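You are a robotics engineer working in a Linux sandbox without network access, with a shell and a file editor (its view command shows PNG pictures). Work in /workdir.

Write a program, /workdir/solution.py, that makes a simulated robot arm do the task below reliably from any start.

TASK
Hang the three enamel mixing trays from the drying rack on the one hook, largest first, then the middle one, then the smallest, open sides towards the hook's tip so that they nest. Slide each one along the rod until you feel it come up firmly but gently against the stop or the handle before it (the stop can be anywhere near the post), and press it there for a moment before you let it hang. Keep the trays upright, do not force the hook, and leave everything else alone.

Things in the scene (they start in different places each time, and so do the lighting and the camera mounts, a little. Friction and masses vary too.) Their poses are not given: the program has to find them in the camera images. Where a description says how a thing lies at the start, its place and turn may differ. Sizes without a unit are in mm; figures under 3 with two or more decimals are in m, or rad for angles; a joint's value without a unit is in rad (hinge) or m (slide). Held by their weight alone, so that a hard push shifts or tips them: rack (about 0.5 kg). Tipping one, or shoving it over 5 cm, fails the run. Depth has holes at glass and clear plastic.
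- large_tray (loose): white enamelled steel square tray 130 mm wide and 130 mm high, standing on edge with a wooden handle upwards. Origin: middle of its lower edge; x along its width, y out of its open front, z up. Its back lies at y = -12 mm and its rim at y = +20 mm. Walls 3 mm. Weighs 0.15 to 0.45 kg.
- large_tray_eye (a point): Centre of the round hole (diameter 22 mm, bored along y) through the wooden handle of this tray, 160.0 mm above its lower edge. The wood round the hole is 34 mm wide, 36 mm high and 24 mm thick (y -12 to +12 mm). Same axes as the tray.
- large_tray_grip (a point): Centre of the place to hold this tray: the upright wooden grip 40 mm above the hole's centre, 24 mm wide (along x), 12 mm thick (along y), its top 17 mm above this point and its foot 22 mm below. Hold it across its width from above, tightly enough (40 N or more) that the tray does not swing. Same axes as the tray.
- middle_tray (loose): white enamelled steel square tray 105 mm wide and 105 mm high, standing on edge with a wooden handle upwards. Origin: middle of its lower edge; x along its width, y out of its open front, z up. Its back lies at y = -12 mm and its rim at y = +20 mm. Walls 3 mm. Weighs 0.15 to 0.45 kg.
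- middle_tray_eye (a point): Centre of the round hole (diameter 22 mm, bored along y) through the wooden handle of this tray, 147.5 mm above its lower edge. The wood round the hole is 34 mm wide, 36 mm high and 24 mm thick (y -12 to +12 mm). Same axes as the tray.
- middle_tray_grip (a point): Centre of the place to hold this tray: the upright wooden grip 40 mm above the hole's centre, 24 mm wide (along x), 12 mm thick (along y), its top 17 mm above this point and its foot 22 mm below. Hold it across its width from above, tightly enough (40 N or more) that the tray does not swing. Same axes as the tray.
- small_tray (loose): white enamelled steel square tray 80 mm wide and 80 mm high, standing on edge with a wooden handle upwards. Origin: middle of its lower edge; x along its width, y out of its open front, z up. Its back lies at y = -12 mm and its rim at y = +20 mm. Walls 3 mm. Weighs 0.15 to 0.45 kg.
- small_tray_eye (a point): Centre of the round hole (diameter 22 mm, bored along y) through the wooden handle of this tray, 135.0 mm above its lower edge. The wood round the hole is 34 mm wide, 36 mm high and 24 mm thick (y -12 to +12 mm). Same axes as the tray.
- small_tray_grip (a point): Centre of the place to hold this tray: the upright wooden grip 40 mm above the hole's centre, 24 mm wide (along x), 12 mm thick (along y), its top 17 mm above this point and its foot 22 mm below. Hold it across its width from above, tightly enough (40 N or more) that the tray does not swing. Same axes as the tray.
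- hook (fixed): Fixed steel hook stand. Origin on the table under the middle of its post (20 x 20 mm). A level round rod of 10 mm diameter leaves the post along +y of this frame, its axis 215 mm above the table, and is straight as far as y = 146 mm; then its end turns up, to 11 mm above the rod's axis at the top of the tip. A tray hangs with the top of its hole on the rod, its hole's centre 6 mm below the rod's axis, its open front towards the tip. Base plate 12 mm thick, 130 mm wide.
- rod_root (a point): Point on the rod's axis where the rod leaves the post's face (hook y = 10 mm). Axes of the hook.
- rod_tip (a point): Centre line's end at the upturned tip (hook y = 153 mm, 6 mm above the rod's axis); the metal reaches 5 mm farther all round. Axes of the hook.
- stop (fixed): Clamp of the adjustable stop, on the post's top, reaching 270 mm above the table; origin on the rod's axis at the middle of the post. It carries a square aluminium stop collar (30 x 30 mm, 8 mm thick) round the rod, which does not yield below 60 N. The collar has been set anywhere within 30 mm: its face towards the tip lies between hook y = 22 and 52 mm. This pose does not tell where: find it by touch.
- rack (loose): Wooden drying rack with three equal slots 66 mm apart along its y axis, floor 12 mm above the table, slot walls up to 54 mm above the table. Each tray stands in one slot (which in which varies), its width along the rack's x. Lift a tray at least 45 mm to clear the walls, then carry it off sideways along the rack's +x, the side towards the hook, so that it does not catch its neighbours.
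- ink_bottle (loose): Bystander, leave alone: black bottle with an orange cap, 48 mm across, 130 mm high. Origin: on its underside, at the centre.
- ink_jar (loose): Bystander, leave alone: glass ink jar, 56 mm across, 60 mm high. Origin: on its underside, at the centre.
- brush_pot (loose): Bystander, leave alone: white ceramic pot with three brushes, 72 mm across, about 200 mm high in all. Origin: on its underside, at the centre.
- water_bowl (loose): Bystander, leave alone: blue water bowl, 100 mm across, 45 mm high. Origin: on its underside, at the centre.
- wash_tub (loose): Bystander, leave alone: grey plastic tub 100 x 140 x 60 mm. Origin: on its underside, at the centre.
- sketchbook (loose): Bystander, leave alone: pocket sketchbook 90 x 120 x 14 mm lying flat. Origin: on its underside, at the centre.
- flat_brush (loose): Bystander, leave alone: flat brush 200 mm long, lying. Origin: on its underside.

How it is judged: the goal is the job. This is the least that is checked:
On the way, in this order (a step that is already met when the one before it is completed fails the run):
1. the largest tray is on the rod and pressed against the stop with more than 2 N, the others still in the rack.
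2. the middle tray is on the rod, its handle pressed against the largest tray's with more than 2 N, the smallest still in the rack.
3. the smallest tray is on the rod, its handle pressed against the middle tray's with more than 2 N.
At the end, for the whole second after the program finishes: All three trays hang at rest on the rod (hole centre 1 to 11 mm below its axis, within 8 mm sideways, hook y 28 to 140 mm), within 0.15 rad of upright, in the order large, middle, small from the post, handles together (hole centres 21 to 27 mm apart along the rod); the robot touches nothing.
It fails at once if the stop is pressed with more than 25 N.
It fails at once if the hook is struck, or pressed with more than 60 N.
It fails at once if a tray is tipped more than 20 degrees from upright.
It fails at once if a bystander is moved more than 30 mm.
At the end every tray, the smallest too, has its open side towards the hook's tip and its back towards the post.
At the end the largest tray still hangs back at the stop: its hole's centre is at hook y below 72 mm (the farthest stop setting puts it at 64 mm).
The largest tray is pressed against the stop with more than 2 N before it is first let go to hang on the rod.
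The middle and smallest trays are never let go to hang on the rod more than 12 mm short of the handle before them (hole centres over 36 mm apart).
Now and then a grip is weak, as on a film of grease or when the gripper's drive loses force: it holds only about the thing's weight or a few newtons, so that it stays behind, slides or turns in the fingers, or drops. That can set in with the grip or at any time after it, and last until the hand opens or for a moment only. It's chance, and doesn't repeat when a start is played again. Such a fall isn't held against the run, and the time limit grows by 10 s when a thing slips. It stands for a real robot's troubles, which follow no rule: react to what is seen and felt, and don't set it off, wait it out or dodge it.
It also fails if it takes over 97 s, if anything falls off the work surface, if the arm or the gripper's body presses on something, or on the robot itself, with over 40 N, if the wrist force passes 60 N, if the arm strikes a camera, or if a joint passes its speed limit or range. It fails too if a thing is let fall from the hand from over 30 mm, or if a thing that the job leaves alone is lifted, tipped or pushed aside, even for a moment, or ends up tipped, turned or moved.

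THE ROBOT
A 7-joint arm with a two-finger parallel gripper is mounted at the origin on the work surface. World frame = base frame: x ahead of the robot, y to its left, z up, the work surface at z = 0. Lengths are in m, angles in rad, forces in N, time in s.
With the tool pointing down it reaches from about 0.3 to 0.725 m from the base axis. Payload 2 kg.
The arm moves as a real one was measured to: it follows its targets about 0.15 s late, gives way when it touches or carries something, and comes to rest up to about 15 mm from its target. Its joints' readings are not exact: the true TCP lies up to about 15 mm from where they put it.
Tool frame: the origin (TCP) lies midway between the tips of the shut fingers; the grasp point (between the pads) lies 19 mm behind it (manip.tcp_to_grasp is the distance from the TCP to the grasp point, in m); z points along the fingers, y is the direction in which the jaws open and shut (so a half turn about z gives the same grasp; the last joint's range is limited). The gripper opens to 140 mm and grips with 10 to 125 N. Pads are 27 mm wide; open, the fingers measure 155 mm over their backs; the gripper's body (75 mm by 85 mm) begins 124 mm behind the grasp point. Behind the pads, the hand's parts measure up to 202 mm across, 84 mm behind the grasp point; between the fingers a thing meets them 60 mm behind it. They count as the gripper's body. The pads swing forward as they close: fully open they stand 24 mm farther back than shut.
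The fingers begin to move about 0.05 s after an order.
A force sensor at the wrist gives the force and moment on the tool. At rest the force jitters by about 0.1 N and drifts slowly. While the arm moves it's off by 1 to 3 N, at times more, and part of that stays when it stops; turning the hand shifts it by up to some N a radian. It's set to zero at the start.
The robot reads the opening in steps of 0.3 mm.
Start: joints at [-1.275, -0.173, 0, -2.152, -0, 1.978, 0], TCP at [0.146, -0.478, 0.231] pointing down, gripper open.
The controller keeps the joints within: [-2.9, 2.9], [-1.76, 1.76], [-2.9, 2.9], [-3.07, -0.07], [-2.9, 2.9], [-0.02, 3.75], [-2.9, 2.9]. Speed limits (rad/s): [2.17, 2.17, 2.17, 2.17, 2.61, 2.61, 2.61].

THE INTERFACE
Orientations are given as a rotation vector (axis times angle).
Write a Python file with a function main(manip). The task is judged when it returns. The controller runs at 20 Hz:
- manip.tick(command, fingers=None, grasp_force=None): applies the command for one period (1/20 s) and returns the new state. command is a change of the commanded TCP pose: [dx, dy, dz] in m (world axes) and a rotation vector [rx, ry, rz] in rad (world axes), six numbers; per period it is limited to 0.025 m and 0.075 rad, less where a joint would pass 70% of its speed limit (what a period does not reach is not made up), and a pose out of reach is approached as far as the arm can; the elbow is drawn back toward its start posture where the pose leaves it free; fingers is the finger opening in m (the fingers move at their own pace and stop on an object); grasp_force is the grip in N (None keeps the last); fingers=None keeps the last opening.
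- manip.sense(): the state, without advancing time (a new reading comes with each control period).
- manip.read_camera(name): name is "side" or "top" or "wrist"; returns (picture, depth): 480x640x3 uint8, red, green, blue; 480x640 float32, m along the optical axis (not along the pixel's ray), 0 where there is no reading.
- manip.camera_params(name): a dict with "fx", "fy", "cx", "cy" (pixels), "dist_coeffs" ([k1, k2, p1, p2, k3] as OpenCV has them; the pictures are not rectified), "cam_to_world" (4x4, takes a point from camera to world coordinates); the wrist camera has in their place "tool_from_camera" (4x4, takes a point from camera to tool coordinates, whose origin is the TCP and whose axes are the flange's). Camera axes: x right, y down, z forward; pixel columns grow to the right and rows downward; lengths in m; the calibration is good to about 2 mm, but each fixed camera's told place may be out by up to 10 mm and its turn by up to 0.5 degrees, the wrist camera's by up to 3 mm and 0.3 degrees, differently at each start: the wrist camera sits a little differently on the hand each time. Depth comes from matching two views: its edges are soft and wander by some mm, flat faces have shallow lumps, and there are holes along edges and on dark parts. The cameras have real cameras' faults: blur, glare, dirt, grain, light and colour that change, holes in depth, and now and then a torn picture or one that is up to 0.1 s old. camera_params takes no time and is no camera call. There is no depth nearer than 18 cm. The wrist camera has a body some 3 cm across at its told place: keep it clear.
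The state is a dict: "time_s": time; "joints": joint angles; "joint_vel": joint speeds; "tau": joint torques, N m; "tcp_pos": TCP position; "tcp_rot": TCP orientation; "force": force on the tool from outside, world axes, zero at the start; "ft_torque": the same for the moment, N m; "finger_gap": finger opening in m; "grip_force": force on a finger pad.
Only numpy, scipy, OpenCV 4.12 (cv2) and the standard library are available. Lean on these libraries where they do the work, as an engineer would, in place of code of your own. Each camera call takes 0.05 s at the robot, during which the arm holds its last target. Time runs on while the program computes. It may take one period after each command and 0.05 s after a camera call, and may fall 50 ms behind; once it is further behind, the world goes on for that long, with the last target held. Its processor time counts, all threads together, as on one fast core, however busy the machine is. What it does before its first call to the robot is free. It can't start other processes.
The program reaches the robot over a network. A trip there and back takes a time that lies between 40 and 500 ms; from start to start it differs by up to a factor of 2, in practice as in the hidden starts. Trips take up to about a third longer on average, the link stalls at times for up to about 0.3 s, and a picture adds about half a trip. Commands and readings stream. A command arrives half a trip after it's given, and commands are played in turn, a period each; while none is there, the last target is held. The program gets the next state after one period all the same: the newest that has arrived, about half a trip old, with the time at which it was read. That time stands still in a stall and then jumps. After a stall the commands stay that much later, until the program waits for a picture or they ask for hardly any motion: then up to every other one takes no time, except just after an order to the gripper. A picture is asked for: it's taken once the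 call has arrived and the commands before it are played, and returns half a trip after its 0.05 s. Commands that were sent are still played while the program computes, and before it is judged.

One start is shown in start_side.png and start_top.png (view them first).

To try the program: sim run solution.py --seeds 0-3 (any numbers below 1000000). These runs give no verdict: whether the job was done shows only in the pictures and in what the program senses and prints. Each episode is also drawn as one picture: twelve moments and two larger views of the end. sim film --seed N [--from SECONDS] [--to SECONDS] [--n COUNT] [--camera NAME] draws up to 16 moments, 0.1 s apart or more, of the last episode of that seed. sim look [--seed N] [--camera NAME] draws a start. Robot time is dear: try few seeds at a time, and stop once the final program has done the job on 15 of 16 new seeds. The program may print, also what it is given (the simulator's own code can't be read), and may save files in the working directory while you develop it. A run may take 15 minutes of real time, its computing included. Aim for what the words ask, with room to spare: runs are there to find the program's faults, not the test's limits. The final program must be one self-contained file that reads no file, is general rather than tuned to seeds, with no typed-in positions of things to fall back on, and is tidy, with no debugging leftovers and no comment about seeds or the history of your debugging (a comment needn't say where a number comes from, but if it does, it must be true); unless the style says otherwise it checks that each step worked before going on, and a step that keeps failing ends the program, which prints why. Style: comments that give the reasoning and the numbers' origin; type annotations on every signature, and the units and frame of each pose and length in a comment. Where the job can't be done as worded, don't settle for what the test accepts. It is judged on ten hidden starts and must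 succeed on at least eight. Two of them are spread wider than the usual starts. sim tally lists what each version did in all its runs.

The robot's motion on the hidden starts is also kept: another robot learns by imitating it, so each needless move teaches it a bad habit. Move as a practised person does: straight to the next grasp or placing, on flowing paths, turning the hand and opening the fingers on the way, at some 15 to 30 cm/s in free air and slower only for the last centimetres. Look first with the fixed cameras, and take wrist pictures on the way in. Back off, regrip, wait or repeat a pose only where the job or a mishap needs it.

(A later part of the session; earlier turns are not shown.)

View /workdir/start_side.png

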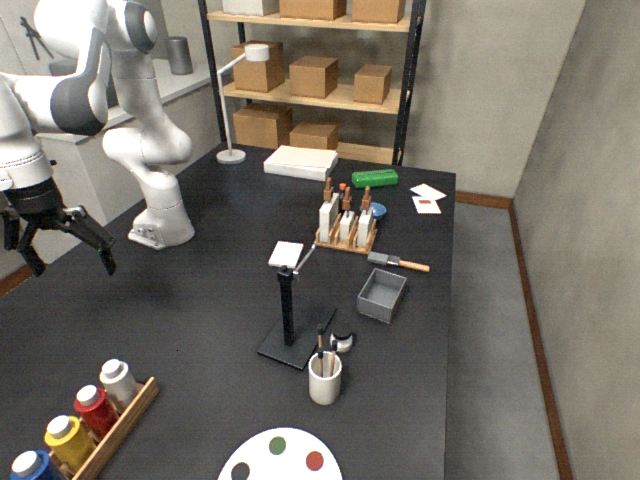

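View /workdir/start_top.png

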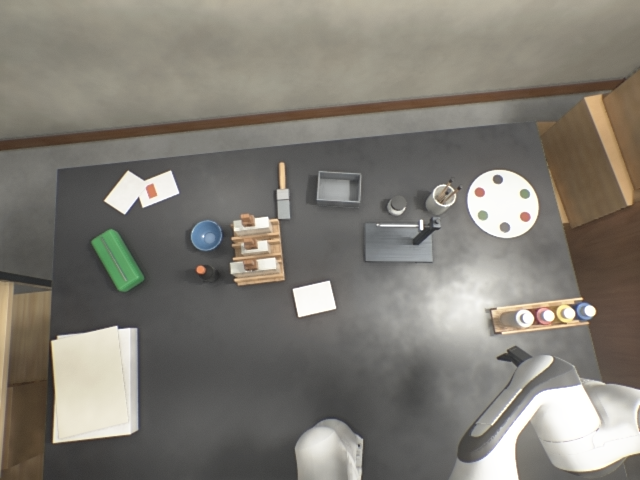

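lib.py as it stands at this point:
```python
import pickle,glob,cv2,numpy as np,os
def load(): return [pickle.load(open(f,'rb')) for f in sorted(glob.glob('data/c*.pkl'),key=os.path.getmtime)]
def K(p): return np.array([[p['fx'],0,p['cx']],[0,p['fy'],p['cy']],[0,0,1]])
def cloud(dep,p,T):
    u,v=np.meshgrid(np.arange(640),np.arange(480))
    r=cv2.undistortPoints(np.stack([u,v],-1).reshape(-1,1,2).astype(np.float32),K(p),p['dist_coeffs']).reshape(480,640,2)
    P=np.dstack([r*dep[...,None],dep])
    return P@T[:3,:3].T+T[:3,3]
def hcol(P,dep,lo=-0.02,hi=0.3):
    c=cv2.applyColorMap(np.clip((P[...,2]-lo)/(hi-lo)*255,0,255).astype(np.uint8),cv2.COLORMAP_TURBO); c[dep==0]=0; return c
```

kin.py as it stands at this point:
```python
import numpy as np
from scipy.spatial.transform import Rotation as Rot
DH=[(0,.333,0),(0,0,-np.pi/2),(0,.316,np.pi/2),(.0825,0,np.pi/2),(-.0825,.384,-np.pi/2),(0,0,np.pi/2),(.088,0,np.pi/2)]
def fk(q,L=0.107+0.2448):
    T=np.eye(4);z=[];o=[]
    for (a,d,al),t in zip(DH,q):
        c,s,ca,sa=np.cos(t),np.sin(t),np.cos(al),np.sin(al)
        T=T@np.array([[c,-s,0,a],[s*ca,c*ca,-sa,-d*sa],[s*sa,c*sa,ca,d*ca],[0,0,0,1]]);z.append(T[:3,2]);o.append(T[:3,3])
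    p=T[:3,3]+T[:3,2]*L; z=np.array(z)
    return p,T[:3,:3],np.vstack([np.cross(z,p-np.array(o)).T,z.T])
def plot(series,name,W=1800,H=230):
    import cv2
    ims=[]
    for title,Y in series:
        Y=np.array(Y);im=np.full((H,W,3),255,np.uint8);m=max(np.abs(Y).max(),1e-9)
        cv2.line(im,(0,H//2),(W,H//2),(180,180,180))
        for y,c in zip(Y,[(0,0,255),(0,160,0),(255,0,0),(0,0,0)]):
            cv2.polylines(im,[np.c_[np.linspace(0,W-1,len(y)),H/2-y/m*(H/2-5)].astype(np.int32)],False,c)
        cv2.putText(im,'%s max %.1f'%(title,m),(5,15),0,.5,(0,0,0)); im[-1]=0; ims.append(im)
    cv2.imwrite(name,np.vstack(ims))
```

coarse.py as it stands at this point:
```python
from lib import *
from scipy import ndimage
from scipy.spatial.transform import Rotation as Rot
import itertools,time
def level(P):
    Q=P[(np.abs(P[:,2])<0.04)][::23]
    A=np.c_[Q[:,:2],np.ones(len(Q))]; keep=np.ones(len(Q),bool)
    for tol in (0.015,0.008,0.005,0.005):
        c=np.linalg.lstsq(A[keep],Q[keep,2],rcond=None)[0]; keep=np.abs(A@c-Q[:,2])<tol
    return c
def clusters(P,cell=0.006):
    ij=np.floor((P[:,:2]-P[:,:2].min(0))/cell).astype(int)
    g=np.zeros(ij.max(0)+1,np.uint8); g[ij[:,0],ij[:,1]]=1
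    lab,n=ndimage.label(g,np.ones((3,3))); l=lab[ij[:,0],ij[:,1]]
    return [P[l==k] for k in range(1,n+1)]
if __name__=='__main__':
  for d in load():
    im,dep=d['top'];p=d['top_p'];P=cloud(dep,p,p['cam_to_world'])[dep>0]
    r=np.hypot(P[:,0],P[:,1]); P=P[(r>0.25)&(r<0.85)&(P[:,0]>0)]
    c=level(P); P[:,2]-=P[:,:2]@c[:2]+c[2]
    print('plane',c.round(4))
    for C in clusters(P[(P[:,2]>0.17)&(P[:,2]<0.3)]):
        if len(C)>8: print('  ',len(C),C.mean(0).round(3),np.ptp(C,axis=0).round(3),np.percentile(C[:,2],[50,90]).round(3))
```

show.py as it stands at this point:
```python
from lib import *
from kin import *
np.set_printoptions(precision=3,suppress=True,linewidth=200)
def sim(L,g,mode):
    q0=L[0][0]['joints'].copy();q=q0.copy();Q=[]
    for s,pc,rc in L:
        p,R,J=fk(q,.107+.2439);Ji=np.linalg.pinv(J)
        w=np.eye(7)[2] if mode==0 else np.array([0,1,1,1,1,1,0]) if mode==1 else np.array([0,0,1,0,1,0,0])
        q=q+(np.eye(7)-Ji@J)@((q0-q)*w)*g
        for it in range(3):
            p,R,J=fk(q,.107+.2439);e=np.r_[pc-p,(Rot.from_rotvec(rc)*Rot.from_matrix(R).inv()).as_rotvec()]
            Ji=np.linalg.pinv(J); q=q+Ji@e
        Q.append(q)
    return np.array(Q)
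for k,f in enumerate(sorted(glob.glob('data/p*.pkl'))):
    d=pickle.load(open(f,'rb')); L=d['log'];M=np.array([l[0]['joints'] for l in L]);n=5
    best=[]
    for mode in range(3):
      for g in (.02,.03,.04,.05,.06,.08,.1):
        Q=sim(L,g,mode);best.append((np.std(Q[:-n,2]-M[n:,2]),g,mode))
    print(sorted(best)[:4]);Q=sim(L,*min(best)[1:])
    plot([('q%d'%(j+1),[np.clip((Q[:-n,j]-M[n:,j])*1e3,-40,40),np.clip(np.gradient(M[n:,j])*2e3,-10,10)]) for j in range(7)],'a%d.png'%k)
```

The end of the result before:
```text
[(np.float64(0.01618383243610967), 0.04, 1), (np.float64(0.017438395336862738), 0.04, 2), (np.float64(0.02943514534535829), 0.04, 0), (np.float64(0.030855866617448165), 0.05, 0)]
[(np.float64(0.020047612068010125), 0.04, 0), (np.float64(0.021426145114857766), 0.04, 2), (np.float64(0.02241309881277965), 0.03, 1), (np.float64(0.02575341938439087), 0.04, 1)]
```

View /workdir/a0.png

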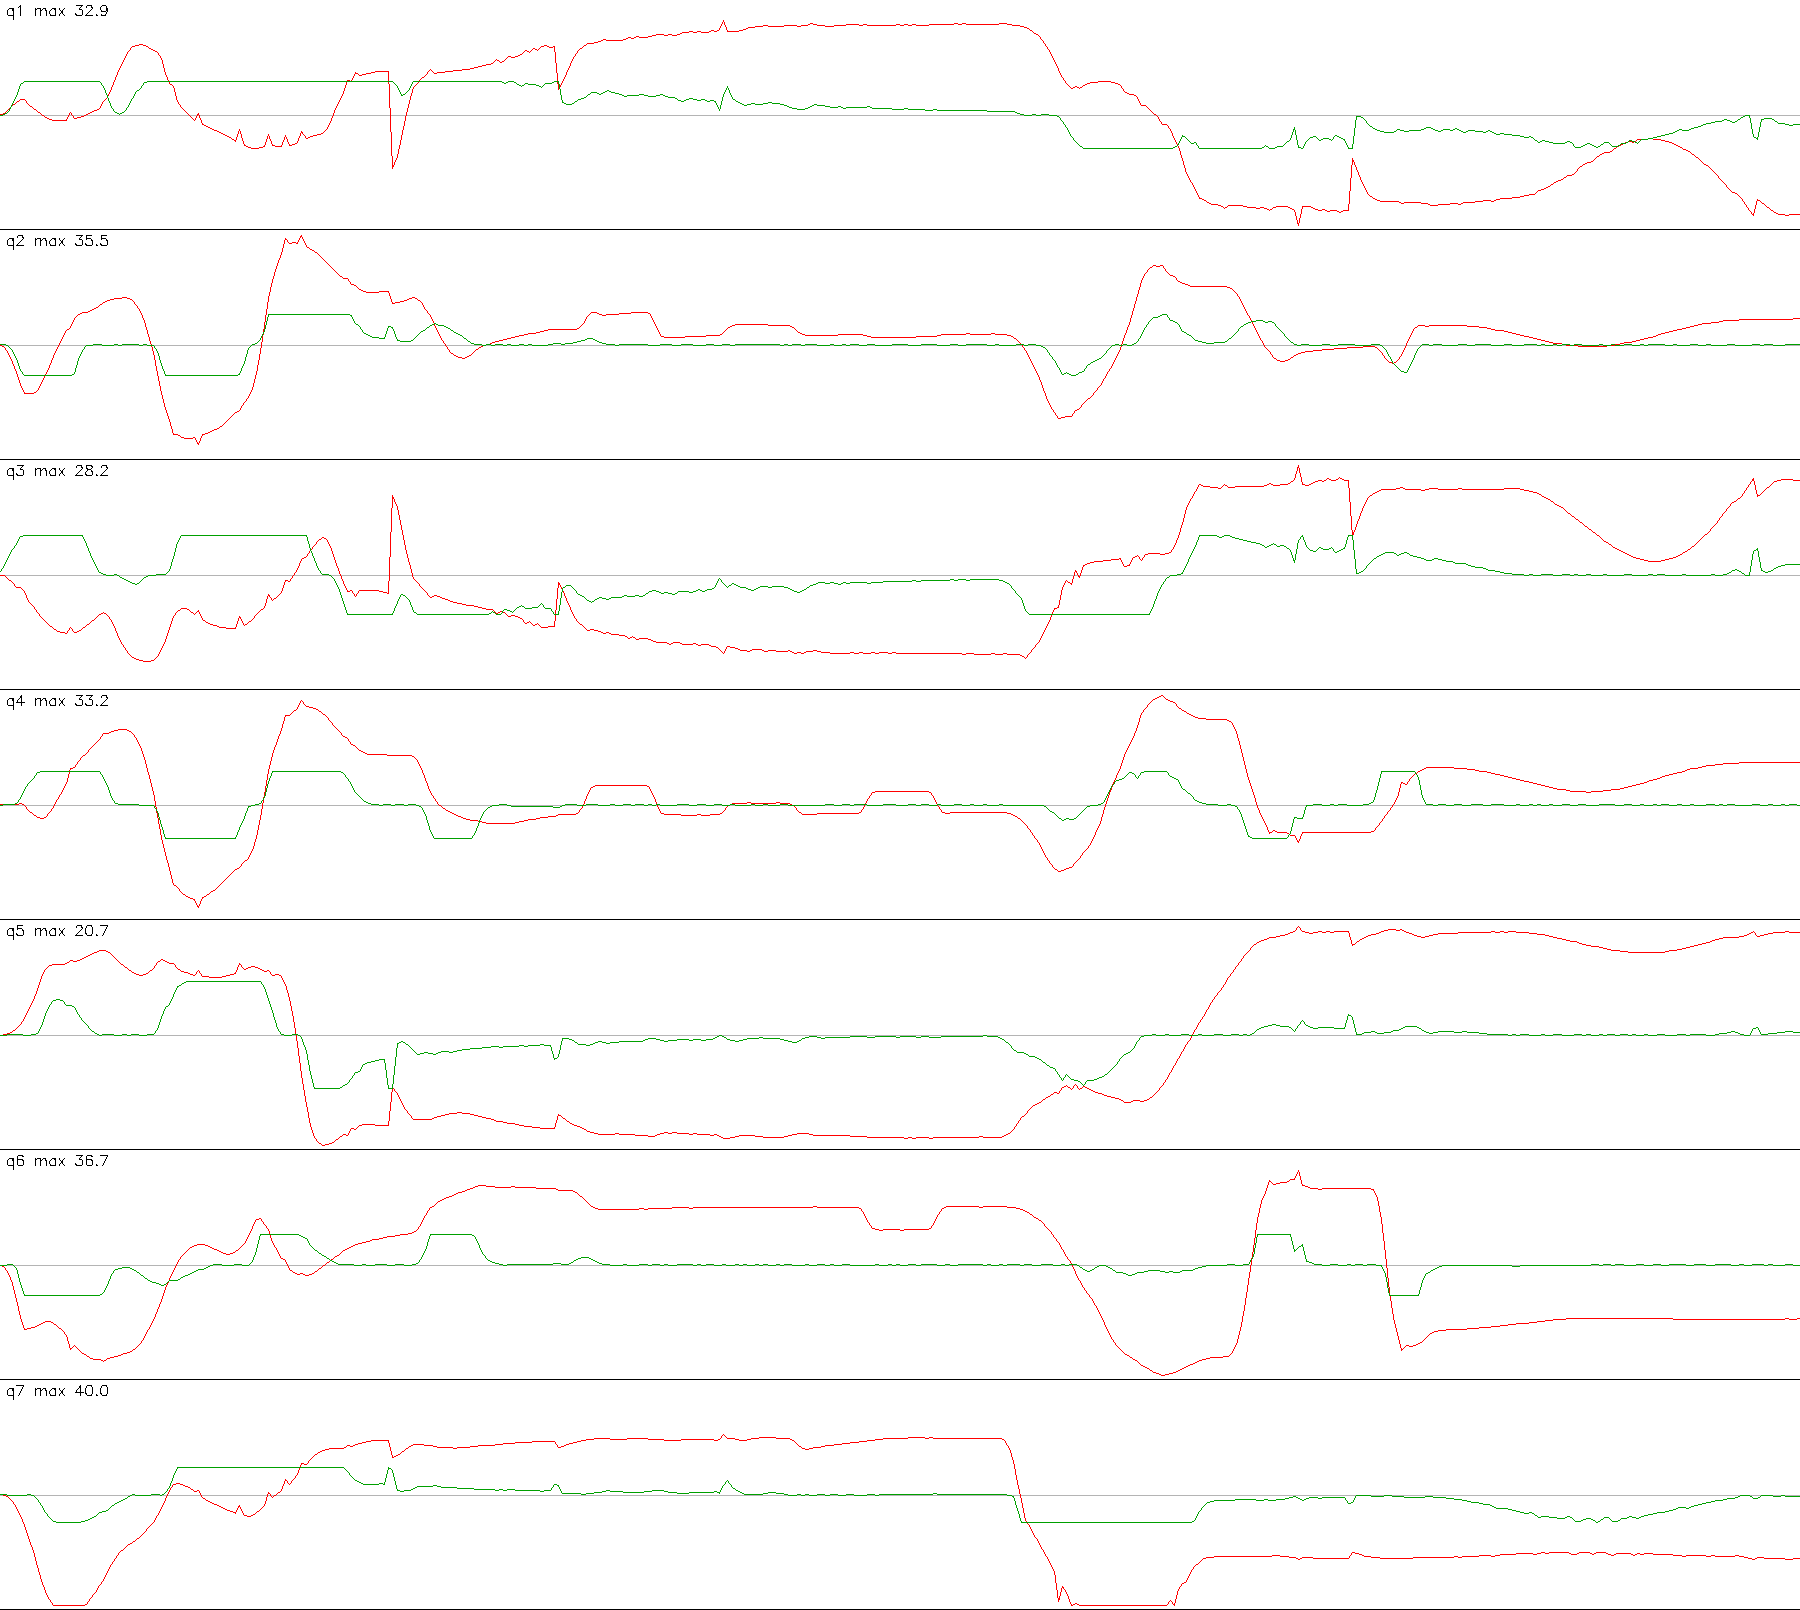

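```bash
cd /workdir; cat > show.py <<'E'
from lib import *
from kin import *
from coarse import *
np.set_printoptions(precision=1,suppress=True,linewidth=200)
rows=[]
for k,f in enumerate(sorted(glob.glob('data/p*.pkl'))):
    d=pickle.load(open(f,'rb'));row=[]
    for i in range(5):
        (im,dep),s0,s=d['pics'][i]
        T=np.eye(4);T[:3,:3]=Rot.from_rotvec(s['tcp_rot']).as_matrix();T[:3,3]=s['tcp_pos']
        P=cloud(dep,d['wp'],T@d['wp']['tool_from_camera']); c=level(P[dep>0])
        z=P[...,2]-P[...,:2]@c[:2]-c[2]
        print(k,i,'slope',c[:2]*1e3,'z under tcp %.1f'%((c[:2]@T[:2,3]+c[2])*1e3), 'tool slope',T[:2,:2].T@c[:2]*1e3)
        Q=np.dstack([P[...,:2],z])
        if i in(1,2,4): row.append(hcol(Q,dep,-.005,.005))
        Pt=cloud(dep,d['wp'],d['wp']['tool_from_camera'])
        f_=Pt[(dep>0)&(Pt[...,2]<0.0)&(Pt[...,2]>-.025)&(np.abs(Pt[...,1])<.05)&(np.abs(Pt[...,0])<.025)]
        for sg in(1,-1):
            g=f_[f_[:,1]*sg>0]; print('     pad',len(g),np.percentile(g,[2,50,98],axis=0).T.ravel()*1e3)
        if i<2:
            h,e=np.histogram(z[(dep>0)]*1e3,np.arange(60,240,1)); print('   peaks',[(e[j]+.5,h[j]) for j in range(2,len(h)-2) if h[j]==h[max(0,j-5):j+5].max() and h[j]>80])
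        else:
            m=(dep>0)&(z>.2)&(z<.235)&((Q[...,:2]-T[:2,3])@T[:2,0]<-.025); R=Q[m]; 
            c0=R.mean(0);ax=np.linalg.svd(R[:,:2]-c0[:2],full_matrices=False)[2][0];ax*=np.sign(ax[1]);a=(R[:,:2]-c0[:2])@ax;b=(R[:,:2]-c0[:2])@[ax[1],-ax[0]]
            print('   rod',np.arctan2(ax[1],ax[0])*1e3,(c0[:2]+ax*a.max())*1e3,d['tip']*1e3)
            for lo in np.arange(a.max()-.01,a.min(),-.01)[:9]:
                mm=(a>lo)&(a<lo+.01); print('      ',np.r_[np.percentile(b[mm],[1,99]),b[mm].mean(),np.percentile(R[mm,2],[10,50,90])]*1e3)
    rows.append(np.hstack(row))
cv2.imwrite('a.png',np.vstack(rows))
E
python3 show.py | sed 's/np.float64//g;s/np.int64//g'
```

View /workdir/a.png

```text
0 0 slope [ 28.8 -13.5] z under tcp 7.6 tool slope [31.1  6.4]
     pad 380 [-11.5  -2.5  16.2  29.   29.5  39.  -24.7 -17.2  -1. ]
     pad 155 [-11.4 -10.1  17.4 -47.3 -33.  -30.9 -24.6 -17.3  -0.5]
   peaks [((91.5), (436)), ((116.5), (606)), ((129.5), (155)), ((141.5), (980)), ((164.5), (111)), ((176.5), (98)), ((190.5), (115)), ((203.5), (101)), ((216.5), (131)), ((228.5), (130))]
0 1 slope [ 29.3 -11.6] z under tcp 7.6 tool slope [31.2  4.4]
     pad 384 [-11.6  -2.3  16.   28.9  29.5  42.7 -24.5 -17.4  -2.7]
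     pad 152 [-11.4 -10.   17.8 -44.6 -33.4 -30.6 -24.3 -17.2  -1.5]
   peaks [((91.5), (604)), ((117.5), (821)), ((129.5), (195)), ((141.5), (1131)), ((164.5), (172)), ((165.5), (172)), ((177.5), (166)), ((189.5), (244)), ((203.5), (152)), ((216.5), (195)), ((228.5), (184))]
0 2 slope [ 27.5 -18.9] z under tcp 7.9 tool slope [-9.3 32. ]
     pad 333 [-11.9  -5.5  15.9  10.9  11.5  20.6 -24.6 -16.7  -2.4]
     pad 122 [-11.6 -11.    5.1 -25.9 -16.6 -11.7 -24.6 -16.8  -2. ]
   rod 1276.8943116002383 [ 477.8 -150. ] [ 474.6 -147.9]
       [ -3.7   4.1  -0.1 219.6 224.7 226.1]
       [ -3.7   5.3  -0.  216.8 219.5 222.2]
       [ -3.7   5.1   0.1 215.3 219.1 220.3]
       [ -4.    6.3  -0.  216.5 219.2 220.2]
       [ -3.8   5.7  -0.  214.6 219.  220.2]
       [ -4.2   5.7  -0.1 215.6 219.  220.3]
       [ -3.5   6.4   0.3 216.2 219.3 220.5]
       [ -3.8   5.5  -0.1 216.2 219.3 220.4]
       [ -4.2   6.2  -0.1 215.4 219.2 220.4]
0 3 slope [ 27.4 -19.2] z under tcp 7.9 tool slope [-9.6 32. ]
     pad 330 [-11.6  -5.5  15.6  10.9  11.5  21.9 -24.5 -16.4  -3.8]
     pad 123 [-11.6 -11.1  13.7 -29.  -17.4 -11.8 -24.7 -16.1  -2.2]
   rod 1275.1225362699445 [ 477.6 -150.9] [ 474.6 -147.9]
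       [ -3.5   4.2  -0.1 219.4 224.  225.9]
       [ -3.4   6.4   0.3 216.  219.3 221.1]
       [ -3.8   5.3  -0.  216.1 219.1 220.4]
       [ -3.9   5.1  -0.  216.  219.2 220.4]
       [ -3.5   6.3  -0.1 215.7 219.2 220.3]
       [ -3.8   5.7  -0.1 216.  219.3 220.3]
       [ -3.7   6.5   0.3 215.3 219.5 220.5]
       [ -4.    5.6  -0.1 215.4 219.2 220.4]
       [ -4.3   5.   -0.3 216.7 219.3 220.4]
0 4 slope [ 22.2 -23.9] z under tcp 8.1 tool slope [-15.7  28.6]
     pad 331 [-11.6  -5.1  16.6  10.6  11.6  18.9 -24.7 -16.9  -2.9]
     pad 135 [-11.7 -11.1   6.7 -26.6 -16.8 -12.3 -24.4 -15.7  -2.6]
   rod 1278.0696167118604 [ 454.5 -228.7] [ 474.6 -147.9]
       [ -3.1   5.7   0.3 215.5 219.2 220.7]
       [ -3.2   6.3   0.6 216.  219.3 220.4]
       [ -3.7   5.6   0.1 215.5 219.2 220.5]
       [ -3.2   5.8   0.5 215.8 219.3 220.6]
       [-13.6  13.2  -0.2 217.2 227.9 230.4]
       [-14.   14.2  -0.7 217.1 228.1 230.4]
       [-13.   12.   -0.4 209.8 219.6 228.7]
       [-16.   19.3   1.5 209.7 222.8 231.1]
       [-16.2 -15.4 -16.  211.8 223.5 224.4]
1 0 slope [30.5 -7.9] z under tcp 8.9 tool slope [31.4  1.6]
     pad 383 [-11.5  -2.3  17.2  28.8  29.6  37.6 -24.7 -17.   -3. ]
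     pad 147 [-11.  -10.   15.8 -47.2 -32.8 -30.6 -24.8 -17.5  -1.7]
   peaks [((91.5), (371)), ((116.5), (684)), ((128.5), (136)), ((141.5), (931)), ((164.5), (112)), ((176.5), (116)), ((188.5), (136)), ((202.5), (131)), ((215.5), (93)), ((227.5), (137))]
1 1 slope [ 30.8 -10.2] z under tcp 9.1 tool slope [32.3  3. ]
     pad 404 [-11.2  -2.4  17.8  28.9  29.5  40.3 -24.5 -16.7  -3.6]
     pad 151 [-11.4 -10.5  19.3 -40.6 -32.7 -30.5 -24.7 -17.   -1. ]
   peaks [((91.5), (774)), ((116.5), (812)), ((129.5), (190)), ((141.5), (1519)), ((164.5), (165)), ((176.5), (186)), ((189.5), (207)), ((202.5), (204)), ((215.5), (180)), ((227.5), (203))]
1 2 slope [ 20.9 -20.3] z under tcp 9.1 tool slope [-16.   24.3]
     pad 314 [-11.6  -4.7  17.9  10.7  11.4  21.5 -24.6 -15.7  -2.4]
     pad 141 [-11.3 -10.7  16.2 -26.4 -16.9 -10.6 -24.  -15.2  -1.8]
   rod 1467.9243909951629 [ 591.1 -156.6] [ 594.  -153.4]
       [ -3.8   5.9   0.  216.4 223.3 224.8]
       [ -3.8   5.6   0.2 215.6 218.8 220.8]
       [ -3.6   4.9   0.2 215.2 218.3 219.6]
       [ -3.9   4.7  -0.  215.6 218.5 219.6]
       [ -4.    4.7   0.  215.7 218.4 219.6]
       [ -4.    4.5  -0.2 215.1 218.4 219.5]
       [ -4.    5.2   0.1 215.2 218.3 219.3]
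       [ -4.2   5.6  -0.2 215.4 218.4 219.5]
       [ -4.2   6.   -0.2 216.  218.4 219.8]
1 3 slope [ 20.9 -20.6] z under tcp 9.1 tool slope [-16.3  24.4]
     pad 310 [-11.5  -3.5  18.9  10.8  11.5  20.2 -24.4 -16.5  -2.4]
     pad 144 [-11.4 -10.8   9.2 -26.8 -16.8 -11.6 -24.6 -15.2  -1.8]
   rod 1467.799543913438 [ 591.1 -157.2] [ 594.  -153.4]
       [ -4.    5.9  -0.  215.7 223.2 225.1]
       [ -3.9   5.9   0.  215.2 218.7 220.3]
       [ -3.7   5.6   0.3 214.6 218.2 219.5]
       [ -4.    6.3   0.1 215.2 218.3 219.6]
       [ -3.8   5.3   0.2 215.1 218.3 219.6]
       [ -3.7   5.1  -0.2 214.7 218.3 219.5]
       [ -3.8   4.9  -0.2 214.8 218.2 219.6]
       [ -4.2   4.7  -0.4 214.6 218.4 219.5]
       [ -4.2   4.5  -0.3 215.4 218.4 219.5]
1 4 slope [ 16.8 -24.1] z under tcp 9.5 tool slope [-20.4  21.1]
     pad 317 [-11.5  -5.2  17.6  10.7  11.4  26.5 -24.5 -16.4  -1.8]
     pad 133 [-10.9 -10.5  11.3 -26.4 -16.9 -11.8 -24.2 -14.6  -1.6]
   rod 1462.0871286463816 [ 582.9 -235.8] [ 594.  -153.4]
       [ -3.7   5.1   0.1 213.1 218.2 219.6]
       [ -4.1   4.8  -0.2 213.5 218.3 219.6]
       [ -3.4   5.3  -0.  213.9 218.3 219.3]
       [-13.9  14.7  -0.  220.6 228.5 229.7]
       [ -3.2   5.6   0.5 212.5 218.2 219.7]
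       [ -3.8   6.2   0.4 214.7 218.5 219.8]
       [-10.3   5.3  -0.7 214.8 218.6 229.1]
       [-13.8  21.5   0.2 203.8 212.9 229.5]
       [-15.2  20.1   3.3 209.4 225.2 232.2]
```

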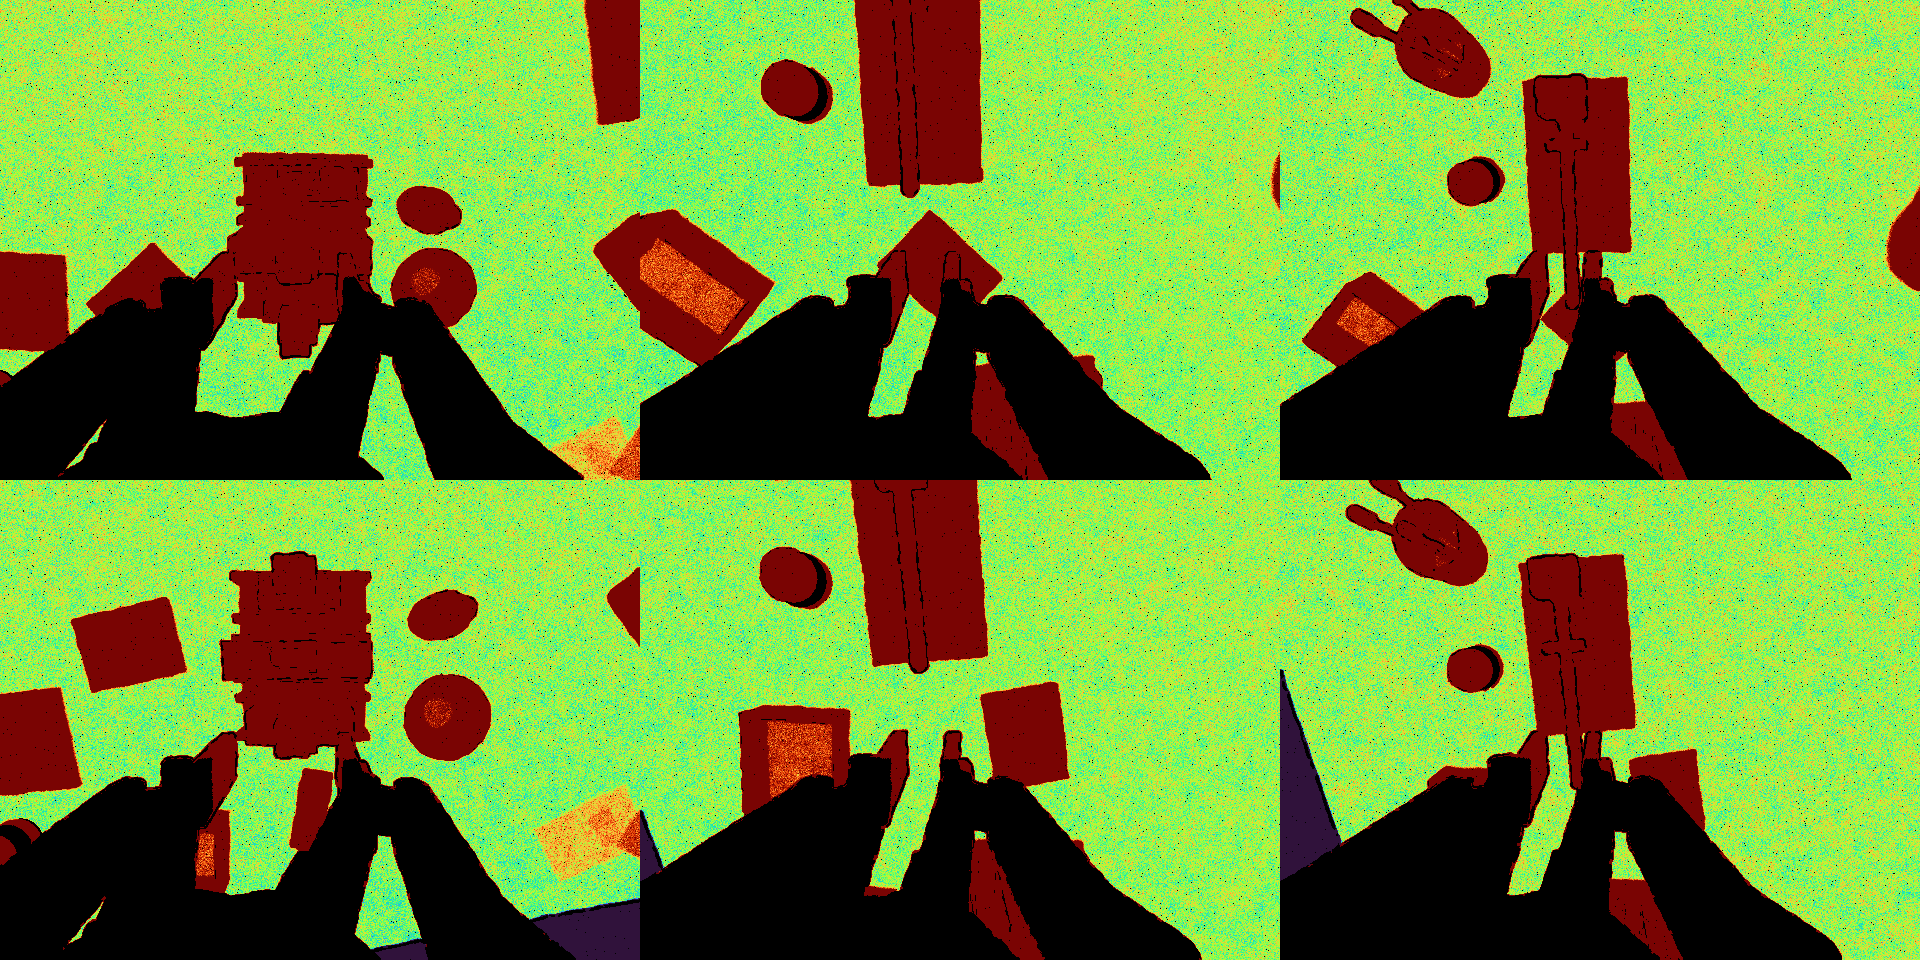

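```bash
cd /workdir; cat > solution.py <<'E'
from __future__ import annotations

import itertools
from collections import deque
from dataclasses import dataclass
from typing import Any, Callable, Optional, Sequence

import cv2
import numpy as np
from scipy import ndimage
from scipy.spatial.transform import Rotation

DT = 0.05
UP = np.array([0.0, 0.0, 1.0])
GRIP_TOP = 0.057
ROD_Z = 0.215
ROD_END = 0.158
OPEN = 0.055
GRIP_FORCE = 70.0
GRASP_AHEAD = 0.002
GRASP_ABOVE = 0.025
FAST = 0.28
TURN_RATE = 1.1


class Failure(Exception):
    pass


@dataclass(frozen=True)
class Tray:
    name: str
    size: float
    eye: float


TRAYS = (Tray("large", 0.130, 0.160), Tray("middle", 0.105, 0.1475), Tray("small", 0.080, 0.135))


@dataclass
class Frame:
    origin: np.ndarray
    yaw: float

    @property
    def axes(self) -> np.ndarray:
        c, s = np.cos(self.yaw), np.sin(self.yaw)
        return np.array([[s, c, 0.0], [-c, s, 0.0], [0.0, 0.0, 1.0]])

    def world(self, x: float, y: float, z: float) -> np.ndarray:
        return self.origin + self.axes @ [x, y, z]

    def local(self, points: np.ndarray) -> np.ndarray:
        return (points - self.origin) @ self.axes


def nearest_turn(angle: float, reference: float, period: float = 2 * np.pi) -> float:
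    return angle - period * round((angle - reference) / period)


def pointing_down(yaw: float) -> Rotation:
    return Rotation.from_euler("xz", [np.pi, yaw])


class Camera:
    def __init__(self, manip: Any, name: str) -> None:
        self.manip, self.name = manip, name
        p = manip.camera_params(name)
        self.mount = np.asarray(p["tool_from_camera" if name == "wrist" else "cam_to_world"])
        matrix = np.array([[p["fx"], 0, p["cx"]], [0, p["fy"], p["cy"]], [0, 0, 1]])
        pixels = np.mgrid[:480, :640][::-1].reshape(2, -1).T.astype(np.float32)
        flat = cv2.undistortPoints(pixels[:, None], matrix, np.asarray(p["dist_coeffs"]))[:, 0]
        self.rays = (np.c_[flat, np.ones(len(flat))] @ self.mount[:3, :3].T).astype(np.float32)

    def points(self) -> np.ndarray:
        depth = self.manip.read_camera(self.name)[1].ravel()
        seen = depth > 0
        return self.rays[seen] * depth[seen, None] + self.mount[:3, 3].astype(np.float32)


def level(points: np.ndarray, pivot: np.ndarray) -> tuple[Rotation, float]:
    sample = points[::29].astype(float)
    sample = sample[np.abs(sample[:, 2]) < 0.05]
    if len(sample) < 200:
        raise Failure("the table is not in the picture")
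    design = np.c_[sample[:, :2] - pivot[:2], np.ones(len(sample))]
    keep = np.ones(len(sample), bool)
    for band in (0.012, 0.007, 0.005, 0.004, 0.004):
        plane = np.linalg.lstsq(design[keep], sample[keep, 2], rcond=None)[0]
        keep = np.abs(design @ plane - sample[:, 2]) < band
    return Rotation.from_rotvec([-plane[1], plane[0], 0.0]), float(plane[2])


def within(points: np.ndarray, x: Sequence[float] = (-9, 9), y: Sequence[float] = (-9, 9),
           z: Sequence[float] = (-9, 9)) -> np.ndarray:
    for axis, (low, high) in ((2, z), (1, y), (0, x)):
        points = points[(points[:, axis] > low) & (points[:, axis] < high)]
    return points


def clusters(points: np.ndarray, cell: float, least: int) -> list[np.ndarray]:
    if len(points) < least:
        return []
    index = tuple(((points[:, :2] - points[:, :2].min(axis=0)) / cell).astype(int).T)
    grid = np.zeros((index[0].max() + 1, index[1].max() + 1), bool)
    grid[index] = True
    labels = ndimage.label(grid, np.ones((3, 3)))[0][index]
    return [points[labels == k] for k in np.flatnonzero(np.bincount(labels) >= least)]


def middle(values: np.ndarray) -> np.ndarray:
    return np.percentile(values, [2, 98], axis=0).mean(axis=0)


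def fit_line(points: np.ndarray, towards: float) -> Frame:
    dx, dy, x, y = cv2.fitLine(points[:, :2].astype(np.float32) * 1000, cv2.DIST_HUBER, 4, 0.01, 0.001).ravel()
    return Frame(np.array([x / 1000, y / 1000, 0.0]), nearest_turn(float(np.arctan2(dy, dx)), towards, np.pi))


def survey_hook(points: np.ndarray) -> Frame:
    found = []
    for clamp in clusters(within(points, z=(0.242, 0.40)), 0.008, 12):
        if np.percentile(clamp[:, 2], 90) > 0.285:
            continue
        post = np.r_[middle(clamp)[:2], 0.0]
        ring = within(points, z=(0.203, 0.235))
        ring = ring[np.abs(np.linalg.norm(ring[:, :2] - post[:2], axis=1) - 0.11) < 0.055]
        for yaw in np.arange(-np.pi, np.pi, 0.04):
            rod = ring[(np.abs(Frame(post, yaw).local(ring)[:, 0]) < 0.01) & (Frame(post, yaw).local(ring)[:, 1] > 0)]
            if len(rod) >= 20 and np.ptp(Frame(post, yaw).local(rod)[:, 1]) > 0.06:
                found.append((len(rod), yaw, post, rod))
    if not found:
        raise Failure("the hook is not to be seen")
    _, yaw, post, rod = max(found, key=lambda f: f[0])
    line = fit_line(rod, yaw)
    return Frame(line.world(0, line.local(post)[1], ROD_Z), line.yaw)


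def survey_trays(points: np.ndarray, hook: Frame) -> list[Frame]:
    handles = [np.r_[middle(c)[:2], np.percentile(c[:, 2], 90)]
               for c in clusters(within(points, z=(0.165, 0.30)), 0.006, 15)
               if np.ptp(c[:, :2], axis=0).max() < 0.07 and 0.19 < np.percentile(c[:, 2], 90) < 0.24]

    def misfit(row: Sequence[np.ndarray]) -> float:
        a, b, c = (h[:2] for h in row)
        return abs(np.linalg.norm(a - c) - 0.132) + np.linalg.norm((a + c) / 2 - b)

    row = min(itertools.permutations(handles, 3), key=misfit, default=None)
    if row is None or misfit(row) > 0.045:
        raise Failure("the three handles are not to be seen")
    along = row[2] - row[0]
    rack = Frame(row[1], float(np.arctan2(along[1], along[0])))
    yaw = rack.yaw if rack.local(hook.origin)[0] > 0 else nearest_turn(rack.yaw + np.pi, 0.0)
    row = sorted(row, key=lambda h: -h[2])
    return [Frame(np.r_[h[:2], 0.012 + tray.eye], yaw) for h, tray in zip(row, TRAYS)]


def survey(cameras: Sequence[Camera]) -> tuple[Frame, list[Frame]]:
    reason = None
    for camera in cameras:
        try:
            points = camera.points()
            radius = np.hypot(points[:, 0], points[:, 1])
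            points = points[(radius > 0.25) & (radius < 0.85)]
            pivot = np.r_[np.median(points[::50, :2], axis=0), 0.0]
            tilt, floor = level(points, pivot)
            points = tilt.apply(points[points[:, 2] > 0.1] - pivot - floor * UP) + pivot
            hook = survey_hook(points)
            return hook, survey_trays(points, hook)
        except Failure as failure:
            reason = failure
    raise Failure(f"from the fixed cameras {reason}")


def find_standing(points: np.ndarray, tray: Tray, guess: Frame) -> Optional[Frame]:
    near = within(guess.local(points), (-0.17, 0.17), (-0.17, 0.17))
    for handle in clusters(within(near, z=(0.0, 0.085)), 0.004, 100):
        top = np.percentile(handle[:, 2], 97)
        face = within(handle, z=(top - 0.004, top + 0.004))
        grip = np.r_[middle(face)[:2], np.median(face[:, 2])]
        depth = GRIP_TOP + tray.eye - tray.size
        wall = within(near - grip, (-0.075, 0.075), (-0.032, 0.032), (-depth - 0.0025, -depth + 0.0025))
        if len(wall) < 150:
            continue
        wall = np.vstack(clusters(wall, 0.003, 30) or [wall])
        centre, (width, thick), angle = cv2.minAreaRect((wall[:, :2] * 1000).astype(np.float32))
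        if width < thick:
            width, thick, angle = thick, width, angle + 90
        if abs(width / 1000 - tray.size) > 0.012 or abs(thick - 32) > 8:
            continue
        turn = nearest_turn(np.radians(angle), 0.0, np.pi)
        front = np.dot(centre, [-np.sin(turn), np.cos(turn)])
        print(tray.name, "rect %.1f %.1f front %.1f x %.1f top %.1f" % (width, thick, front, centre[0], (grip[2] + guess.origin[2]) * 1e3))
        return Frame(guess.world(*(grip - GRIP_TOP * UP)), guess.yaw + turn + (np.pi if front < -1 else 0.0))
    return None


def find_rod(points: np.ndarray, guess: Frame, clear_to: float) -> Optional[Frame]:
    near = within(guess.local(points), (-0.045, 0.045), (0.02, clear_to), (-0.004, 0.016))
    rods = [c for c in clusters(near, 0.004, 200) if np.ptp(c[:, 1]) > 0.03]
    if not rods:
        return None
    rod = max(rods, key=len)
    end = np.percentile(rod[:, 1], 99.7)
    rod = within(rod, y=(end - 0.1, end + 0.005))
    line = fit_line(rod, np.pi / 2)
    local = line.local(rod)
    end = np.percentile(local[:, 1], 99.7)
    top = np.median(within(local, (-0.002, 0.002), (end - 0.1, end - 0.018))[:, 2])
    print("rod n %d len %.1f top %.1f" % (len(rod), np.ptp(local[:, 1]) * 1e3, top * 1e3))
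    return Frame(guess.world(*line.world(0, end - ROD_END, top - 0.005)), guess.yaw + line.yaw - np.pi / 2)


class Arm:
    def __init__(self, manip: Any) -> None:
        self.manip = manip
        self.camera = Camera(manip, "wrist")
        self.state = manip.sense()
        self.tilt = Rotation.identity()
        self.floor = 0.0
        self.target = np.r_[self.position, self.yaw]
        self.recent = deque([self.target] * 9, maxlen=9)
        self.trim = np.zeros(6)
        self.error = np.zeros(6)
        self.speed = 0.0
        self.fresh = True
        self.sent = np.zeros(6)

    @property
    def position(self) -> np.ndarray:
        return self.state["tcp_pos"] - self.floor * UP

    @property
    def rotation(self) -> Rotation:
        return self.tilt * Rotation.from_rotvec(self.state["tcp_rot"])

    @property
    def yaw(self) -> float:
        x = self.rotation.apply([1.0, 0.0, 0.0])
        return float(np.arctan2(x[1], x[0]))

    def step(self, target: np.ndarray, fingers: Optional[float] = None, free: Optional[np.ndarray] = None) -> None:
        due = np.array(self.recent)[:6]
        due = np.linspace(due[:-1], due[1:], 12).reshape(-1, 4)
        place = due[np.argmin(np.linalg.norm(due[:, :3] - self.position, axis=1)), :3]
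        yaw = np.clip(nearest_turn(self.yaw, target[3]), due[:, 3].min(), due[:, 3].max())
        self.error = np.r_[place - self.position, (pointing_down(yaw) * self.rotation.inv()).as_rotvec()]
        error = self.error.copy()
        if free is not None:
            error[:3] -= free * (free @ error[:3])
        pace = np.linalg.norm(target[:3] - self.recent[0][:3]) / (9 * DT) + 0.15 * abs(target[3] - self.recent[0][3]) / (9 * DT)
        gain = 1.0 / (1.0 + (pace / 0.15) ** 2)
        if self.fresh:
            self.trim = np.clip(self.trim + gain * 3.5 * DT * error, [-0.025] * 3 + [-0.1] * 3, [0.025] * 3 + [0.1] * 3)
        correction = self.trim + gain * 0.4 * error
        move = target - self.target
        command = np.r_[move[:3], 0.0, 0.0, move[3]] + correction - self.sent
        before = self.state
        self.state = self.manip.tick(command, fingers, GRIP_FORCE)
        self.sent, self.target = correction, target
        self.recent.append(target)
        elapsed = self.state["time_s"] - before["time_s"]
        self.fresh = elapsed > 0.01
        if self.fresh:
            self.speed = float(np.linalg.norm(self.state["tcp_pos"] - before["tcp_pos"]) / elapsed)

    def glide(self, legs: Sequence[tuple[np.ndarray, float, float]], fingers: Optional[float] = None,
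              check: Optional[Callable[[], None]] = None, blend: int = 9) -> None:
        poses, times = [self.target], [0.0]
        for position, yaw, speed in legs:
            pose = np.r_[position, yaw]
            change = pose - poses[-1]
            times.append(times[-1] + max(np.linalg.norm(change[:3]) / speed, abs(change[3]) / TURN_RATE, 1e-3))
            poses.append(pose)
        clock = np.arange(-(blend // 2) + 1, np.ceil(times[-1] / DT) + blend // 2 + 1) * DT
        path = np.array([np.interp(clock, times, column) for column in np.array(poses).T]).T
        window = np.hanning(blend + 2)[1:-1]
        for target in ndimage.convolve1d(path, window / window.sum(), axis=0, mode="nearest"):
            self.step(target, fingers)
            if check:
                check()

    def hold_until(self, done: Callable[[], bool], seconds: float, fingers: Optional[float] = None) -> bool:
        for _ in range(round(seconds / DT)):
            if done():
                return True
            self.step(self.target, fingers)
        return done()

    def look(self) -> np.ndarray:
        self.hold_until(lambda: self.fresh and self.speed < 0.02, 1.0)
        points = self.camera.points()
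        self.state = self.manip.sense()
        tcp, read = self.state["tcp_pos"], Rotation.from_rotvec(self.state["tcp_rot"])
        self.tilt, floor = level(read.apply(points[::3]) + tcp, tcp)
        self.target = self.target + [0.0, 0.0, self.floor - floor, 0.0]
        self.floor = floor
        self.recent.extend([self.target] * 9)
        points = points @ self.rotation.as_matrix().T.astype(np.float32) + self.position.astype(np.float32)
        return points[points[:, 2] > 0.03]


def pick(arm: Arm, tray: Tray, guess: Frame, via: list) -> tuple[Frame, np.ndarray]:
    arm.glide(via + [(guess.world(0, 0.02, GRIP_TOP + 0.045), guess.yaw, FAST)], OPEN)
    eye = find_standing(arm.look(), tray, guess)
    if eye is None:
        raise Failure(f"the {tray.name} tray is not to be seen")
    grasp = eye.world(0, GRASP_AHEAD, GRASP_ABOVE)
    arm.glide([(grasp + 0.035 * UP, eye.yaw, 0.16), (grasp, eye.yaw, 0.10)], 0.045, blend=7)
    arm.hold_until(lambda: np.linalg.norm(arm.position - grasp) < 0.002, 1.5)
    arm.hold_until(lambda: arm.state["grip_force"] > 40, 1.5, 0.0)
    print("grasp", arm.state["time_s"], arm.state["finger_gap"], arm.state["grip_force"], eye.local(arm.position) * 1e3)
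    return eye, arm.rotation.inv().apply(eye.world(eye.local(arm.position)[0], 0, 0) - arm.position)


def hang(arm: Arm, tray: Tray, eye: Frame, held: np.ndarray, hook: Frame, expected: tuple[float, float]) -> tuple[Frame, float]:
    lifted = arm.target[:3] + 0.075 * UP
    offset = pointing_down(hook.yaw).apply(held)
    arm.glide([(lifted, eye.yaw, 0.16), (lifted + eye.axes[:, 0] * 0.10, eye.yaw, FAST),
               (hook.world(0, ROD_END + 0.045, 0.012) - offset, hook.yaw, FAST)])
    points = arm.look()
    rod = find_rod(points, hook, hook.local(arm.position)[1] - 0.022)
    if rod is None:
        raise Failure("the rod is not to be seen")
    print("hook shift", hook.local(rod.origin) * 1e3, rod.yaw - hook.yaw)
    hook = rod
    offset = pointing_down(hook.yaw).apply(held)
    zero = arm.state["force"]
    arm.glide([(hook.world(0, ROD_END + 0.02, 0.005) - offset, hook.yaw, 0.1)], blend=7)

    def hole() -> np.ndarray:
        return hook.local(arm.position + arm.rotation.apply(held))

    arm.hold_until(lambda: np.linalg.norm(hole()[[0, 2]] - [0, 0.005]) < 0.002, 1.5)
    y, pressed, speed = ROD_END + 0.02, 0, 0.0
    give = np.zeros(3)
    for _ in range(240):
        force = (arm.state["force"] - zero) @ hook.axes
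        limit = np.interp(y, [expected[1] + 0.004, expected[1] + 0.02, 0.125, 0.14], [0.025, 0.1, 0.1, 0.05]) if expected[1] < 0.1 else np.interp(y, [expected[1] + 0.004, expected[1] + 0.015], [0.025, 0.05])
        speed = min(limit * np.clip((8.0 - force[1]) / 6.0, -0.5, 1.0), speed + 0.015) if arm.fresh else 0.0
        y -= speed * DT
        give += 0.002 * DT * (force - np.clip(force, -1.5, 1.5)) * [1, 0, 1]
        z = np.interp(y, [0.124, 0.140, 0.158, 0.170], [-0.0035, 0.003, 0.003, 0.005])
        arm.step(np.r_[hook.world(give[0], y, z + give[2]) - offset, hook.yaw], free=hook.axes[:, 1])
        print("   %.2f" % arm.state["time_s"], "%.1f" % (y * 1e3), (hole() * 1e3).round(1), force.round(1), (arm.error[3:] * 1e3).round()) if _ % 3 == 0 else None
        pressed = pressed + 1 if force[1] > 6 else 0
        if pressed >= 10:
            break
    else:
        raise Failure("no stop felt")
    home = hole()[1]
    for _ in range(10):
        force = (arm.state["force"] - zero) @ hook.axes
        y -= 0.003 * (2.0 - force[1]) * DT
        z = max(z - 0.0006, -0.0065)
        arm.step(np.r_[hook.world(give[0], y, z + give[2]) - offset, hook.yaw], free=hook.axes[:, 1])
    print("release", (hole() * 1e3).round(1), force.round(1))
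    arm.target = arm.target.copy()
    for _ in range(6):
        arm.step(arm.target, OPEN, free=hook.axes[:, 1])
    arm.look()
    return hook, home


def main(manip: Any) -> None:
    top, side = Camera(manip, "top"), Camera(manip, "side")
    arm = Arm(manip)
    hook, eyes = survey([top, top, side, top])
    start = arm.target.copy()
    over = start[:3] + 0.4 * (eyes[0].origin - start[:3])
    over[:2] *= max(1.0, 0.4 / np.linalg.norm(over[:2]))
    via = [(np.r_[over[:2], 0.33], start[3] + 0.4 * (eyes[0].yaw - start[3]), FAST)]
    expected = (0.034, 0.064)
    for index, tray in enumerate(TRAYS):
        eye, held = pick(arm, tray, eyes[index], via)
        if index == 0:
            shift = (eye.origin - eyes[0].origin) * [1, 1, 0]
            print("shift", shift * 1e3, eye.yaw - eyes[0].yaw)
            hook = Frame(hook.origin + shift, hook.yaw)
            eyes = [Frame(e.origin + shift, e.yaw) for e in eyes]
        hook, home = hang(arm, tray, eye, held, hook, expected)
        expected = (home + 0.024, home + 0.024)
        via = [(arm.target[:3] + hook.axes @ [0, 0.04, 0.06], hook.yaw, 0.2)]
    arm.glide(via)
E
cat > dev.py <<'E'
import sys,os,pickle,traceback; sys.path.insert(0,'/workdir')
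import numpy as np, solution
class Rec:
    def __init__(s,m): s.m=m; s.log=[]; s.pics=[]; s.tcp_to_grasp=m.tcp_to_grasp; s.arm=None
    def sense(s): return s.m.sense()
    def camera_params(s,n): return s.m.camera_params(n)
    def tick(s,c,fingers=None,grasp_force=None):
        r=s.m.tick(c,fingers,grasp_force); a=s.arm
        s.log.append((r,np.array(c),fingers,a.target.copy(),a.error.copy(),a.trim.copy())); return r
    def read_camera(s,n):
        r=s.m.read_camera(n); s.pics.append((n,r,s.m.sense(),len(s.log))); return r
def main(m):
    r=Rec(m); init=solution.Arm.__init__
    def hook(self,*a): init(self,*a); r.arm=self
    solution.Arm.__init__=hook
    try: solution.main(r)
    except Exception: print(traceback.format_exc())
    finally:
        f='/workdir/data/r%d.pkl'%os.getpid(); print('saved',f)
        pickle.dump(dict(log=r.log,pics=r.pics,par={n:m.camera_params(n) for n in('top','side','wrist')}),open(f,'wb'))
E
cat > t.py <<'E'
from lib import *
import solution as S,time
class M:
    def __init__(s,d): s.d=d
    def camera_params(s,n): return s.d[n+'_p']
    def read_camera(s,n): return s.d[n]
np.set_printoptions(precision=3,suppress=True)
for d in load():
    for n in('top','side'):
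        c=S.Camera(M(d),n);t=time.process_time()
        try: h,e=S.survey([c]); print(n,h.origin,'%.3f'%h.yaw,[x.origin[:2] for x in e],'%.3f'%e[0].yaw,'%.3f'%(time.process_time()-t))
        except S.Failure as f: print(n,f)
E
python3 t.py | sed 's/array//g'
```

```text
top [ 0.431 -0.292  0.215] 1.278 [([0.455, 0.19 ]), ([0.395, 0.203]), ([0.518, 0.172])] -0.248 0.078
side [ 0.421 -0.297  0.215] 1.283 [([0.442, 0.185]), ([0.379, 0.206]), ([0.509, 0.171])] -0.261 0.080
top [ 0.558 -0.353  0.215] 1.422 [([0.546, 0.18 ]), ([0.674, 0.21 ]), ([0.612, 0.196])] 0.233 0.077
side from the fixed cameras the three handles are not to be seen
top [ 0.57  -0.157  0.215] 1.722 [([0.602, 0.3  ]), ([0.472, 0.276]), ([0.536, 0.286])] 0.180 0.080
side [ 0.57  -0.164  0.215] 1.717 [([0.597, 0.293]), ([0.468, 0.255]), ([0.534, 0.277])] 0.290 0.081
top [ 0.601 -0.274  0.215] 1.282 [([0.632, 0.176]), ([0.562, 0.172]), ([0.499, 0.168])] 0.058 0.079
side [ 0.601 -0.268  0.215] 1.258 [([0.636, 0.175]), ([0.57 , 0.175]), ([0.503, 0.169])] 0.048 0.081
top [ 0.58  -0.303  0.215] 1.469 [([0.555, 0.176]), ([0.618, 0.159]), ([0.49 , 0.185])] -0.199 0.080
side [ 0.58  -0.299  0.215] 1.471 [([0.553, 0.174]), ([0.618, 0.158]), ([0.488, 0.18 ])] -0.170 0.081
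top [ 0.617 -0.266  0.215] 1.770 [([0.67 , 0.234]), ([0.6  , 0.232]), ([0.534, 0.231])] 0.024 0.092
side [ 0.625 -0.26   0.215] 1.779 [([0.678, 0.233]), ([0.615, 0.235]), ([0.547, 0.229])] 0.028 0.080
top [ 0.448 -0.379  0.215] 1.771 [([0.523, 0.129]), ([0.457, 0.116]), ([0.585, 0.138])] 0.170 0.079
side [ 0.453 -0.38   0.215] 1.836 [([0.518, 0.122]), ([0.452, 0.109]), ([0.582, 0.131])] 0.169 0.092
top [ 0.558 -0.193  0.215] 1.392 [([0.589, 0.282]), ([0.456, 0.269]), ([0.521, 0.272])] 0.095 0.079
side [ 0.552 -0.185  0.215] 1.389 [([0.582, 0.273]), ([0.452, 0.267]), ([0.511, 0.271])] 0.047 0.080
```

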